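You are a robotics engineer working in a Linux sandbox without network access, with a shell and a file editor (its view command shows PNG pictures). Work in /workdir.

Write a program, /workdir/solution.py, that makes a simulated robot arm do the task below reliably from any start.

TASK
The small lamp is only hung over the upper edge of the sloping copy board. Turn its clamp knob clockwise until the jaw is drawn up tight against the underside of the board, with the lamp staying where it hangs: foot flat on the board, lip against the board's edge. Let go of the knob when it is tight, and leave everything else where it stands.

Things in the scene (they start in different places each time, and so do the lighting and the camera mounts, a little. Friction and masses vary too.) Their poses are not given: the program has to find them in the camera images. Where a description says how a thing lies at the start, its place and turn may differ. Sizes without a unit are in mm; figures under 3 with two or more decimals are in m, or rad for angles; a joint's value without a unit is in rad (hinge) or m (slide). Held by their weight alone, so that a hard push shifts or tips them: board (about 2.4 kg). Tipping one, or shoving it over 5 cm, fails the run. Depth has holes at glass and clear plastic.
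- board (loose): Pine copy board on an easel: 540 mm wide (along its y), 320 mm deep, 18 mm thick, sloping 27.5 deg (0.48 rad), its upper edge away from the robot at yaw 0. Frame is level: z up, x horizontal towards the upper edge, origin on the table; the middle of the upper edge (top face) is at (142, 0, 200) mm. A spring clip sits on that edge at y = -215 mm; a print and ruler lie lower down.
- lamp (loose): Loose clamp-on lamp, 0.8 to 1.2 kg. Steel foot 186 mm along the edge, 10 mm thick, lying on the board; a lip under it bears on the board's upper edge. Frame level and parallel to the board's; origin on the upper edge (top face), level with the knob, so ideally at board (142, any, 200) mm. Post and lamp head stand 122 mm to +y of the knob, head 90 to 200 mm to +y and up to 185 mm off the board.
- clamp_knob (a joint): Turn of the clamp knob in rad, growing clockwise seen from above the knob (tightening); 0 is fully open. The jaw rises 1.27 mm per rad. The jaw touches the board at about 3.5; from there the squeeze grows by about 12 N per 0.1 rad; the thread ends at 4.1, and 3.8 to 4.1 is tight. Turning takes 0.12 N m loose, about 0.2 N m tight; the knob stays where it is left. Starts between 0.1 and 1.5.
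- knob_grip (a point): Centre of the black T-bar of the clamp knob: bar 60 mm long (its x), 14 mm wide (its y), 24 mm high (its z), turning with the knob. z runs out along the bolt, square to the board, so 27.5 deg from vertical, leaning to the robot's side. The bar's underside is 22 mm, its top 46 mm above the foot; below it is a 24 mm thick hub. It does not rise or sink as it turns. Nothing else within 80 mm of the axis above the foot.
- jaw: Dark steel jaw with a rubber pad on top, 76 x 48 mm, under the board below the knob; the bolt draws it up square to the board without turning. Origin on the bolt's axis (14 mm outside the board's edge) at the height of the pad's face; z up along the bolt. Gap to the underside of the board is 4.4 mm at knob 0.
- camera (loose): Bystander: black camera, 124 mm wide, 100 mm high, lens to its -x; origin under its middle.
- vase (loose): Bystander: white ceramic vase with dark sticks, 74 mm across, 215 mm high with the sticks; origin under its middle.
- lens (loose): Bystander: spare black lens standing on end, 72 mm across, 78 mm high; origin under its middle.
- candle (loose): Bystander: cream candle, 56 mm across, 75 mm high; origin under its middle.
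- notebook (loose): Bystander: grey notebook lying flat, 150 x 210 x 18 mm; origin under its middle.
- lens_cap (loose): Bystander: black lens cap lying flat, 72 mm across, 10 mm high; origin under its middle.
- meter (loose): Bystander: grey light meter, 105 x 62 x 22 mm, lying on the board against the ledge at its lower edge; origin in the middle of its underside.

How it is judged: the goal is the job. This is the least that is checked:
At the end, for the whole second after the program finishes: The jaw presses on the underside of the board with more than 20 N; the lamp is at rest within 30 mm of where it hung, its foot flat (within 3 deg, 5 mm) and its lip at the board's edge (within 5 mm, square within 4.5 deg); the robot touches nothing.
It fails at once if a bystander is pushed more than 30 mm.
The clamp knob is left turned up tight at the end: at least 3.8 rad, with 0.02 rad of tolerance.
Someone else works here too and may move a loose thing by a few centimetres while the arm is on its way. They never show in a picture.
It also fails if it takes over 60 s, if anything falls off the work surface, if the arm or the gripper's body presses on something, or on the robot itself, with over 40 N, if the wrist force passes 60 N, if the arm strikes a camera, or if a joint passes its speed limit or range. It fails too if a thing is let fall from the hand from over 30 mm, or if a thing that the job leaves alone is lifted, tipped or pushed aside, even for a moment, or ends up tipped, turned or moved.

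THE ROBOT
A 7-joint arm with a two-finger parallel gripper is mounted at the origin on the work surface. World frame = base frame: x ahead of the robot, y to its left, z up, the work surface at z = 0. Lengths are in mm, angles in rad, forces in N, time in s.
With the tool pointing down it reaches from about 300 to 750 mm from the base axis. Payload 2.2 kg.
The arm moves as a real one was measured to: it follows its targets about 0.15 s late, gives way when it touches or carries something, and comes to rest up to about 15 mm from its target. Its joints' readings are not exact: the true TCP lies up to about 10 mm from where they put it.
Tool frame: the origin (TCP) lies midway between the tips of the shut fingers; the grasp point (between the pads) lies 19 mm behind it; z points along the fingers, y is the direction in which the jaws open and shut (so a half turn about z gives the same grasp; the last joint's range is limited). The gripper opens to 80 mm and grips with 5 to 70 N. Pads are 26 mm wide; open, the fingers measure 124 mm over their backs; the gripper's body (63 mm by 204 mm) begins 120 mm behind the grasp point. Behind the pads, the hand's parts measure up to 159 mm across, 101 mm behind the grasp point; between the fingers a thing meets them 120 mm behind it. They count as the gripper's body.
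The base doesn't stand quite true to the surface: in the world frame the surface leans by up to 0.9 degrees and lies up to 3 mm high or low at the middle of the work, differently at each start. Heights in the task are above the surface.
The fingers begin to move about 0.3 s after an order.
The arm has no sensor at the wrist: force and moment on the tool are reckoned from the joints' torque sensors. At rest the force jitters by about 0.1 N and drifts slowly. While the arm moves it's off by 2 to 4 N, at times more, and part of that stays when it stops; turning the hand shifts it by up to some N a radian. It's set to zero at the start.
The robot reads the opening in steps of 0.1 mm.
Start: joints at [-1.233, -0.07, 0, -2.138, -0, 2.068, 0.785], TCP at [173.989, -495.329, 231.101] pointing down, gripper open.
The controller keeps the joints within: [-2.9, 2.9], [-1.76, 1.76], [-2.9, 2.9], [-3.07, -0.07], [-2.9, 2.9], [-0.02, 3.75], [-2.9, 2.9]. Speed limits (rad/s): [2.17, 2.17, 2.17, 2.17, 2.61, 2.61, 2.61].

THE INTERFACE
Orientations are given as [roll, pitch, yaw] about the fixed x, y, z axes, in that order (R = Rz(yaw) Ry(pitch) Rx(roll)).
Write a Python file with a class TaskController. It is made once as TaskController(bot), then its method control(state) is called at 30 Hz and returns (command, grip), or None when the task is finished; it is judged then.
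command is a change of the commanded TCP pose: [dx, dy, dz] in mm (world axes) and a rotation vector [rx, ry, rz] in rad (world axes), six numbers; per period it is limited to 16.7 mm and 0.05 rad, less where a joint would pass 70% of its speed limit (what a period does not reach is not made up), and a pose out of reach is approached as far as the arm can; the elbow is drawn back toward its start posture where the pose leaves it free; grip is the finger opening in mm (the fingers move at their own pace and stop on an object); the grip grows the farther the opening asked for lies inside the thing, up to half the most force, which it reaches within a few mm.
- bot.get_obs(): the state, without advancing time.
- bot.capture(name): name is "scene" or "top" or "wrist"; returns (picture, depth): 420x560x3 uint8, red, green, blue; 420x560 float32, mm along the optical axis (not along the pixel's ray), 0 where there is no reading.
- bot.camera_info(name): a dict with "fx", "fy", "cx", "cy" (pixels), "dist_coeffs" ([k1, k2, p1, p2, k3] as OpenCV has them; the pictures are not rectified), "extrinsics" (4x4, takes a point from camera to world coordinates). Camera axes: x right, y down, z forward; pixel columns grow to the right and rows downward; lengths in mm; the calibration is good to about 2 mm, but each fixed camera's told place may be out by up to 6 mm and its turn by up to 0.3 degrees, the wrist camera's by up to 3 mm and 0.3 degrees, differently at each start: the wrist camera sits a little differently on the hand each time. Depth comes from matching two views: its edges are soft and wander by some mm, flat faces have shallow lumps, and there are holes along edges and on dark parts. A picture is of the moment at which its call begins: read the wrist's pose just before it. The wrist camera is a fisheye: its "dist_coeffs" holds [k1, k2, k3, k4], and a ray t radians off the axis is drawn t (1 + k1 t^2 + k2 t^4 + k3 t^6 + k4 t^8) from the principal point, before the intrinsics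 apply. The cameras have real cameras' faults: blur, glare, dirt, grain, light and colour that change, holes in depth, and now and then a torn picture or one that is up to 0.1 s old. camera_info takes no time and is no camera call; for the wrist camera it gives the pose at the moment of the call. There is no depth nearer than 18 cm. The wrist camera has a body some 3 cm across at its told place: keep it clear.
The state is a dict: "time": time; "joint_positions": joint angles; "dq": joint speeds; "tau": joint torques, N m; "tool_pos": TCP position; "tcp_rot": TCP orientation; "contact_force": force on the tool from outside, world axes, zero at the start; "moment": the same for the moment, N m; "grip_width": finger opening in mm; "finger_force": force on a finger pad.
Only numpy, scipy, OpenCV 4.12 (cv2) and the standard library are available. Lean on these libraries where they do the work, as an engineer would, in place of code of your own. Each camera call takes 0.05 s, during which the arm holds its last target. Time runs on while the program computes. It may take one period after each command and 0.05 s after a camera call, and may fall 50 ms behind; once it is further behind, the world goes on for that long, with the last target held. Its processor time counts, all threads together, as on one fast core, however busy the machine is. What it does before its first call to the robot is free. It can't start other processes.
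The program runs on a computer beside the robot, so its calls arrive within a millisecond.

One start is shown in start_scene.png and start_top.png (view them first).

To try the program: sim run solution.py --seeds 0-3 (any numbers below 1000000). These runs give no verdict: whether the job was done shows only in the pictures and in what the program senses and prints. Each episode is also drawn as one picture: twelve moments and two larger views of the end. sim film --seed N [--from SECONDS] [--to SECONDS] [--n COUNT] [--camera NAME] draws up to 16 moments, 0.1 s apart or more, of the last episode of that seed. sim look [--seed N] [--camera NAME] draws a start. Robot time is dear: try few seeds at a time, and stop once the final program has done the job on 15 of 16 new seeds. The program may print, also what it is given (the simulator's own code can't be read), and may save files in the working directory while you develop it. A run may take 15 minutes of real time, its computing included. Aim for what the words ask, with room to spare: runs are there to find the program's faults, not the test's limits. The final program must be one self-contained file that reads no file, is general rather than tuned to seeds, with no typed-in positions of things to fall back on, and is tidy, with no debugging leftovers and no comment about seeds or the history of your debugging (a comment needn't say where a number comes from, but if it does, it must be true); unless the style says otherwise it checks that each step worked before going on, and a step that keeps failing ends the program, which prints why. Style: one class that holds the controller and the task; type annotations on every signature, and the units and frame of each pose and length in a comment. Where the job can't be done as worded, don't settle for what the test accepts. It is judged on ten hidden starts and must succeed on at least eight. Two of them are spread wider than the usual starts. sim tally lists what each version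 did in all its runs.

View /workdir/start_scene.png

View /workdir/start_top.png

```bash
cd /workdir; ls -la; sim --help; sim run --help; sim look --help; sim film --help; nproc; python3 -V; python3 -c "import matplotlib"
```

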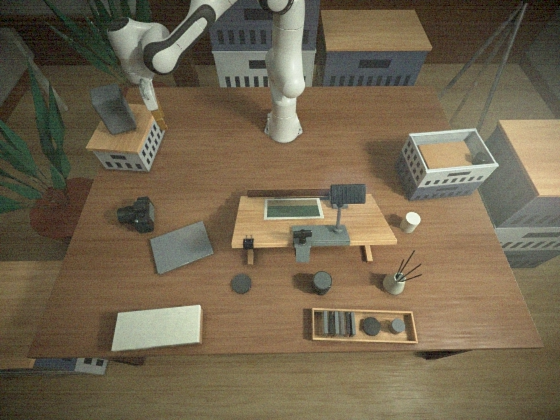

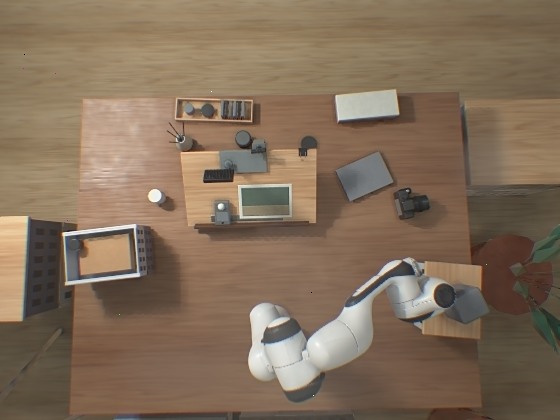

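```text
total 636
drwxr-xr-x  3 agent agent   4096 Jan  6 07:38 .
drwxr-xr-x 23 root  root    4096 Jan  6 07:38 ..
drwxr-xr-x  2 agent agent   4096 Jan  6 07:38 pics
-rw-r--r--  1 agent agent 415921 Jan  1  1970 start_scene.png
-rw-r--r--  1 agent agent 217129 Jan  1  1970 start_top.png
usage: sim [-h] {run,look,film,tally} ...

positional arguments:
  {run,look,film,tally}

options:
  -h, --help            show this help message and exit
usage: sim run [-h] [--seeds SEEDS] [--film] program

positional arguments:
  program

options:
  -h, --help     show this help message and exit
  --seeds SEEDS
  --film
usage: sim look [-h] [--seed SEED] [--camera CAMERA]

options:
  -h, --help       show this help message and exit
  --seed SEED
  --camera CAMERA
usage: sim film [-h] [--seed SEED] [--from START] [--to STOP] [--n N]
                [--camera CAMERA]

options:
  -h, --help       show this help message and exit
  --seed SEED
  --from START
  --to STOP
  --n N
  --camera CAMERA
4
Python 3.13.15
Traceback (most recent call last):
  File "<string>", line 1, in <module>
    import matplotlib
ModuleNotFoundError: No module named 'matplotlib'
```

```bash
cd /workdir; mkdir -p d; cat > probe0.py <<'E'
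import numpy as np, pickle, time
class TaskController:
    def __init__(s,bot):
        s.bot=bot
    def control(s,st):
        print(st)
        out={}
        for n in ['scene','top','wrist']:
            ci=s.bot.camera_info(n); out[n]=(s.bot.capture(n),ci); print(n,ci)
        out['st']=st
        pickle.dump(out,open('d/p0_%d.pkl'%int(time.time()*1000),'wb'))
        return None
E
sim run probe0.py --seeds 0-3; ls d pics
```

```text
seed 0: ran (1.45 s)
  peaks (forces smoothed over 0.04 s; joint_speed as a share of its limit): {'wrist_N': 0.04, 'joint_speed': 0.0}
  printed:
    {'time': 0.0, 'joint_positions': array([-1.23301337e+00, -6.67085333e-02,  2.57876999e-05, -2.13771227e+00,
           -1.18725674e-07,  2.06798272e+00,  7.85025408e-01]), 'dq': array([-0.00133787,  0.00018912, -0.00079489, -0.00033219,  0.00053876,
            0.00205905,  0.00017208]), 'tau': array([-1.27999504e-01, -2.84293885e+01, -1.18071672e-01,  2.31825973e+01,
            5.60573057e-01,  2.49389941e+00, -1.52360231e-02]), 'tool_pos': array([ 173.93902593, -495.16787852,  229.45516108]), 'tcp_rot': array([ 3.14159075e+00,  3.02102153e-03, -1.23301299e+00]), 'contact_force': array([0., 0., 0.]), 'moment': array([-0.00146942, -0.00095048, -0.00221025]), 'finger_force': 0.0, 'grip_width': 80.514}
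    scene {'fx': 307.7666666666667, 'fy': 307.7666666666667, 'cx': 283.56, 'cy': 205.73166666666668, 'dist_coeffs': array([0., 0., 0., 0., 0.]), 'extrinsics': array([[ 7.99340651e-03,  8.68352546e-01, -4.95883012e-01,
             1.11236925e+03],
           [ 9.99874584e-01, -1.60550035e-04,  1.58363763e-02,
            -3.21568795e+01],
           [ 1.36719436e-02, -4.95947407e-01, -8.68244924e-01,
             1.14668409e+03],
           [ 0.00000000e+00,  0.00000000e+00,  0.00000000e+00,
             1.00000000e+00]])}
    top {'fx': 429.1875, 'fy': 429.1875, 'cx': 276.805, 'cy': 189.98749999999998, 'dist_coeffs': array([-0.,  0.,  0.,  0.,  0.]), 'extrinsics': array([[-7.32577207e-03, -9.89942517e-01,  1.41280383e-01,
             3.21190185e+02],
           [-9.99943591e-01,  8.33868056e-03,  6.57880138e-03,
            -4.09001385e+01],
           [-7.69072718e-03, -1.41224219e-01, -9.89947763e-01,
             1.83784825e+03],
           [ 0.00000000e+00,  0.00000000e+00,  0.00000000e+00,
             1.00000000e+00]])}
    wrist {'fx': 366.8875, 'fy': 366.625, 'cx': 279.5, 'cy': 209.5, 'dist_coeffs': array([-0.012,  0.   ,  0.   ,  0.   ]), 'extrinsics': array([[-9.43558410e-01, -3.22398145e-01, -7.58746501e-02,
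             1.79982366e+02],
           [-3.31206164e-01,  9.18505420e-01,  2.15986735e-01,
            -5.63709729e+02],
           [ 5.75547719e-05,  2.28926252e-01, -9.73443767e-01,
             4.14387933e+02],
           [ 0.00000000e+00,  0.00000000e+00,  0.00000000e+00,
             1.00000000e+00]])}
seed 1: ran (1.45 s)
  peaks (forces smoothed over 0.04 s; joint_speed as a share of its limit): {'wrist_N': 0.08, 'joint_speed': 0.0}
  printed:
    {'time': 0.0, 'joint_positions': array([-1.23299714e+00, -6.66991293e-02,  2.97712596e-06, -2.13772850e+00,
            4.32888275e-06,  2.06802309e+00,  7.84993037e-01]), 'dq': array([-0.00098603, -0.00018722,  0.00175177,  0.00098915,  0.00090848,
            0.00137666,  0.00045617]), 'tau': array([ 2.91919328e-01, -2.84885373e+01,  3.43753582e-01,  2.32204930e+01,
            6.22992551e-01,  2.50579684e+00, -1.71294984e-02]), 'tool_pos': array([ 173.93848988, -495.17311299,  229.44621978]), 'tcp_rot': array([-3.14158903e+00,  3.00627637e-03, -1.23298928e+00]), 'contact_force': array([0., 0., 0.]), 'moment': array([ 0.00218109, -0.00499024,  0.00147641]), 'finger_force': 0.0, 'grip_width': 80.514}
    scene {'fx': 307.7666666666667, 'fy': 307.7666666666667, 'cx': 283.56, 'cy': 205.73166666666668, 'dist_coeffs': array([0., 0., 0., 0., 0.]), 'extrinsics': array([[ 6.06386523e-02,  8.52592828e-01, -5.19045685e-01,
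             1.12897249e+03],
           [ 9.98155070e-01, -5.01971198e-02,  3.41570588e-02,
            -4.53465727e+01],
           [ 3.06746494e-03, -5.20159320e-01, -8.54063740e-01,
             1.10024379e+03],
           [ 0.00000000e+00,  0.00000000e+00,  0.00000000e+00,
             1.00000000e+00]])}
    top {'fx': 429.1875, 'fy': 429.1875, 'cx': 276.805, 'cy': 189.98749999999998, 'dist_coeffs': array([-0.,  0.,  0.,  0.,  0.]), 'extrinsics': array([[-2.03650104e-02, -9.90781437e-01,  1.33930620e-01,
             3.25408628e+02],
           [-9.99788442e-01,  2.05682489e-02,  1.33929384e-04,
            -1.37739109e+01],
           [-2.88741308e-03, -1.33899559e-01, -9.90990702e-01,
             1.85979897e+03],
           [ 0.00000000e+00,  0.00000000e+00,  0.00000000e+00,
             1.00000000e+00]])}
    wrist {'fx': 366.8875, 'fy': 366.625, 'cx': 279.5, 'cy': 209.5, 'dist_coeffs': array([-0.012,  0.   ,  0.   ,  0.   ]), 'extrinsics': array([[-9.43558475e-01, -3.22398205e-01, -7.58735836e-02,
             1.79982482e+02],
           [-3.31205979e-01,  9.18506056e-01,  2.15984318e-01,
            -5.63708747e+02],
           [ 5.73896516e-05,  2.28923618e-01, -9.73444387e-01,
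             4.14394867e+02],
           [ 0.00000000e+00,  0.00000000e+00,  0.00000000e+00,
             1.00000000e+00]])}
seed 2: ran (1.45 s)
  peaks (forces smoothed over 0.04 s; joint_speed as a share of its limit): {'wrist_N': 0.05, 'joint_speed': 0.0}
  printed:
    {'time': 0.0, 'joint_positions': array([-1.23297520e+00, -6.66917935e-02,  1.35515615e-05, -2.13771398e+00,
           -1.32362783e-05,  2.06804005e+00,  7.85004082e-01]), 'dq': array([ 8.04557982e-04,  4.21151516e-04,  8.21474909e-04, -1.20854114e-03,
            4.81022351e-04,  2.85130804e-04,  7.82897081e-05]), 'tau': array([ -0.2260514 , -28.39813353,  -0.28120407,  23.18843161,
             0.57502651,   2.50032624,  -0.08030312]), 'tool_pos': array([ 173.95420767, -495.17893598,  229.45057725]), 'tcp_rot': array([ 3.14158012e+00,  2.98213114e-03, -1.23295945e+00]), 'contact_force': array([0., 0., 0.]), 'moment': array([ 0.0005493 ,  0.00286574, -0.00156079]), 'finger_force': 0.0, 'grip_width': 80.514}
    scene {'fx': 307.7666666666667, 'fy': 307.7666666666667, 'cx': 283.56, 'cy': 205.73166666666668, 'dist_coeffs': array([0., 0., 0., 0., 0.]), 'extrinsics': array([[-8.10861145e-04,  8.66151005e-01, -4.99781731e-01,
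             1.12778916e+03],
           [ 9.99999647e-01,  5.93167347e-04, -5.94436225e-04,
            -2.67949434e+01],
           [-2.18417330e-04, -4.99782037e-01, -8.66151181e-01,
             1.12996877e+03],
           [ 0.00000000e+00,  0.00000000e+00,  0.00000000e+00,
             1.00000000e+00]])}
    top {'fx': 429.1875, 'fy': 429.1875, 'cx': 276.805, 'cy': 189.98749999999998, 'dist_coeffs': array([-0.,  0.,  0.,  0.,  0.]), 'extrinsics': array([[ 1.20349065e-02, -9.89000877e-01,  1.47419218e-01,
             3.08666008e+02],
           [-9.99890961e-01, -1.31646550e-02, -6.69017997e-03,
            -1.82201157e+01],
           [ 8.55731700e-03, -1.47322628e-01, -9.89051473e-01,
             1.86269159e+03],
           [ 0.00000000e+00,  0.00000000e+00,  0.00000000e+00,
             1.00000000e+00]])}
    wrist {'fx': 366.8875, 'fy': 366.625, 'cx': 279.5, 'cy': 209.5, 'dist_coeffs': array([-0.012,  0.   ,  0.   ,  0.   ]), 'extrinsics': array([[-9.43558563e-01, -3.22397767e-01, -7.58743579e-02,
             1.79979188e+02],
           [-3.31205729e-01,  9.18505560e-01,  2.15986810e-01,
            -5.63705334e+02],
           [ 5.73542380e-05,  2.28926226e-01, -9.73443773e-01,
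             4.14397073e+02],
           [ 0.00000000e+00,  0.00000000e+00,  0.00000000e+00,
             1.00000000e+00]])}
seed 3: ran (1.45 s)
  peaks (forces smoothed over 0.04 s; joint_speed as a share of its limit): {'wrist_N': 0.06, 'joint_speed': 0.0}
  printed:
    {'time': 0.0, 'joint_positions': array([-1.23299093e+00, -6.67127570e-02, -2.63523808e-06, -2.13772078e+00,
            2.64400618e-05,  2.06801197e+00,  7.85009150e-01]), 'dq': array([ 2.62885633e-05,  1.39610048e-03, -3.39746990e-04,  1.84563942e-04,
           -3.00612303e-04, -1.85982352e-03, -8.37007382e-05]), 'tau': array([-4.21147529e-01, -2.86261820e+01, -5.21494623e-01,  2.30611678e+01,
            5.63732443e-01,  2.51323270e+00, -2.32057952e-03]), 'tool_pos': array([ 173.94407999, -495.17242927,  229.45598024]), 'tcp_rot': array([-3.14156930e+00,  2.99605981e-03, -1.23301532e+00]), 'contact_force': array([0., 0., 0.]), 'moment': array([-0.00145161, -0.002018  , -0.00308588]), 'finger_force': 0.0, 'grip_width': 80.514}
    scene {'fx': 307.7666666666667, 'fy': 307.7666666666667, 'cx': 283.56, 'cy': 205.73166666666668, 'dist_coeffs': array([0., 0., 0., 0., 0.]), 'extrinsics': array([[ 1.60754347e-02,  8.73329260e-01, -4.86865057e-01,
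             1.11370696e+03],
           [ 9.99870775e-01, -1.40972956e-02,  7.72652831e-03,
            -3.67644569e+01],
           [-1.15677383e-04, -4.86926350e-01, -8.73443024e-01,
             1.13732872e+03],
           [ 0.00000000e+00,  0.00000000e+00,  0.00000000e+00,
             1.00000000e+00]])}
    top {'fx': 429.1875, 'fy': 429.1875, 'cx': 276.805, 'cy': 189.98749999999998, 'dist_coeffs': array([-0.,  0.,  0.,  0.,  0.]), 'extrinsics': array([[ 2.33294676e-02, -9.90039264e-01,  1.38845207e-01,
             2.99970753e+02],
           [-9.99704212e-01, -2.21481649e-02,  1.00472616e-02,
            -2.28583340e+01],
           [-6.87201699e-03, -1.39038536e-01, -9.90263127e-01,
             1.85659136e+03],
           [ 0.00000000e+00,  0.00000000e+00,  0.00000000e+00,
             1.00000000e+00]])}
    wrist {'fx': 366.8875, 'fy': 366.625, 'cx': 279.5, 'cy': 209.5, 'dist_coeffs': array([-0.012,  0.   ,  0.   ,  0.   ]), 'extrinsics': array([[-9.43558532e-01, -3.22398355e-01, -7.58722428e-02,
             1.79980103e+02],
           [-3.31205818e-01,  9.18507001e-01,  2.15980546e-01,
            -5.63705259e+02],
           [ 5.74133334e-05,  2.28919615e-01, -9.73445328e-01,
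             4.14396757e+02],
           [ 0.00000000e+00,  0.00000000e+00,  0.00000000e+00,
             1.00000000e+00]])}
4 run
d:
p0_1799221110223.pkl
p0_1799221110716.pkl
p0_1799221110719.pkl
p0_1799221110764.pkl

pics:
```

```bash
cd /workdir; cat > v0.py <<'E'
import pickle,glob,numpy as np,cv2
from scipy.spatial.transform import Rotation as R
rows=[]
def cloud(d,ci):
    v,u=np.mgrid[:420,:560]
    p=np.stack([(u-ci['cx'])/ci['fx']*d,(v-ci['cy'])/ci['fy']*d,d],-1)
    E=ci['extrinsics'];return p@E[:3,:3].T+E[:3,3]
for f in sorted(glob.glob('d/p0*')):
    o=pickle.load(open(f,'rb'));r=[]
    for n in ['scene','top']:
        (im,d),ci=o[n]
        P=cloud(d,ci)
        h=cv2.applyColorMap(np.clip(P[...,2]/400*255,0,255).astype(np.uint8),cv2.COLORMAP_TURBO);h[d==0]=0
        sl=(slice(160,310),slice(200,420)) if n=='scene' else (slice(110,260),slice(140,360))
        r+=[cv2.resize(x[sl],None,fx=2.2,fy=2.2,interpolation=cv2.INTER_CUBIC) for x in (im[...,::-1],h)]
    rows.append(np.hstack(r))
    st=o['st'];T=np.eye(4);T[:3,:3]=R.from_euler('xyz',st['tcp_rot']).as_matrix();T[:3,3]=st['tool_pos']
    print(np.round(np.linalg.inv(T)@o['wrist'][1]['extrinsics'],3))
cv2.imwrite('v.png',np.vstack(rows))
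cv2.imwrite('w.png',o['wrist'][0][0][...,::-1])
E
python3 v0.py
```

View /workdir/v.png

View /workdir/w.png

```text
[[  -0.      -0.974   -0.226   66.106]
 [   1.      -0.       0.      17.012]
 [  -0.      -0.226    0.974 -185.14 ]
 [   0.       0.       0.       1.   ]]
[[  -0.      -0.974   -0.226   66.109]
 [   1.      -0.       0.      17.011]
 [  -0.      -0.226    0.974 -185.148]
 [   0.       0.       0.       1.   ]]
[[  -0.      -0.974   -0.226   66.112]
 [   1.      -0.       0.      17.013]
 [  -0.      -0.226    0.974 -185.133]
 [   0.       0.       0.       1.   ]]
[[  -0.      -0.974   -0.226   66.098]
 [   1.      -0.      -0.      17.031]
 [  -0.      -0.226    0.974 -185.144]
 [   0.       0.       0.       1.   ]]
```

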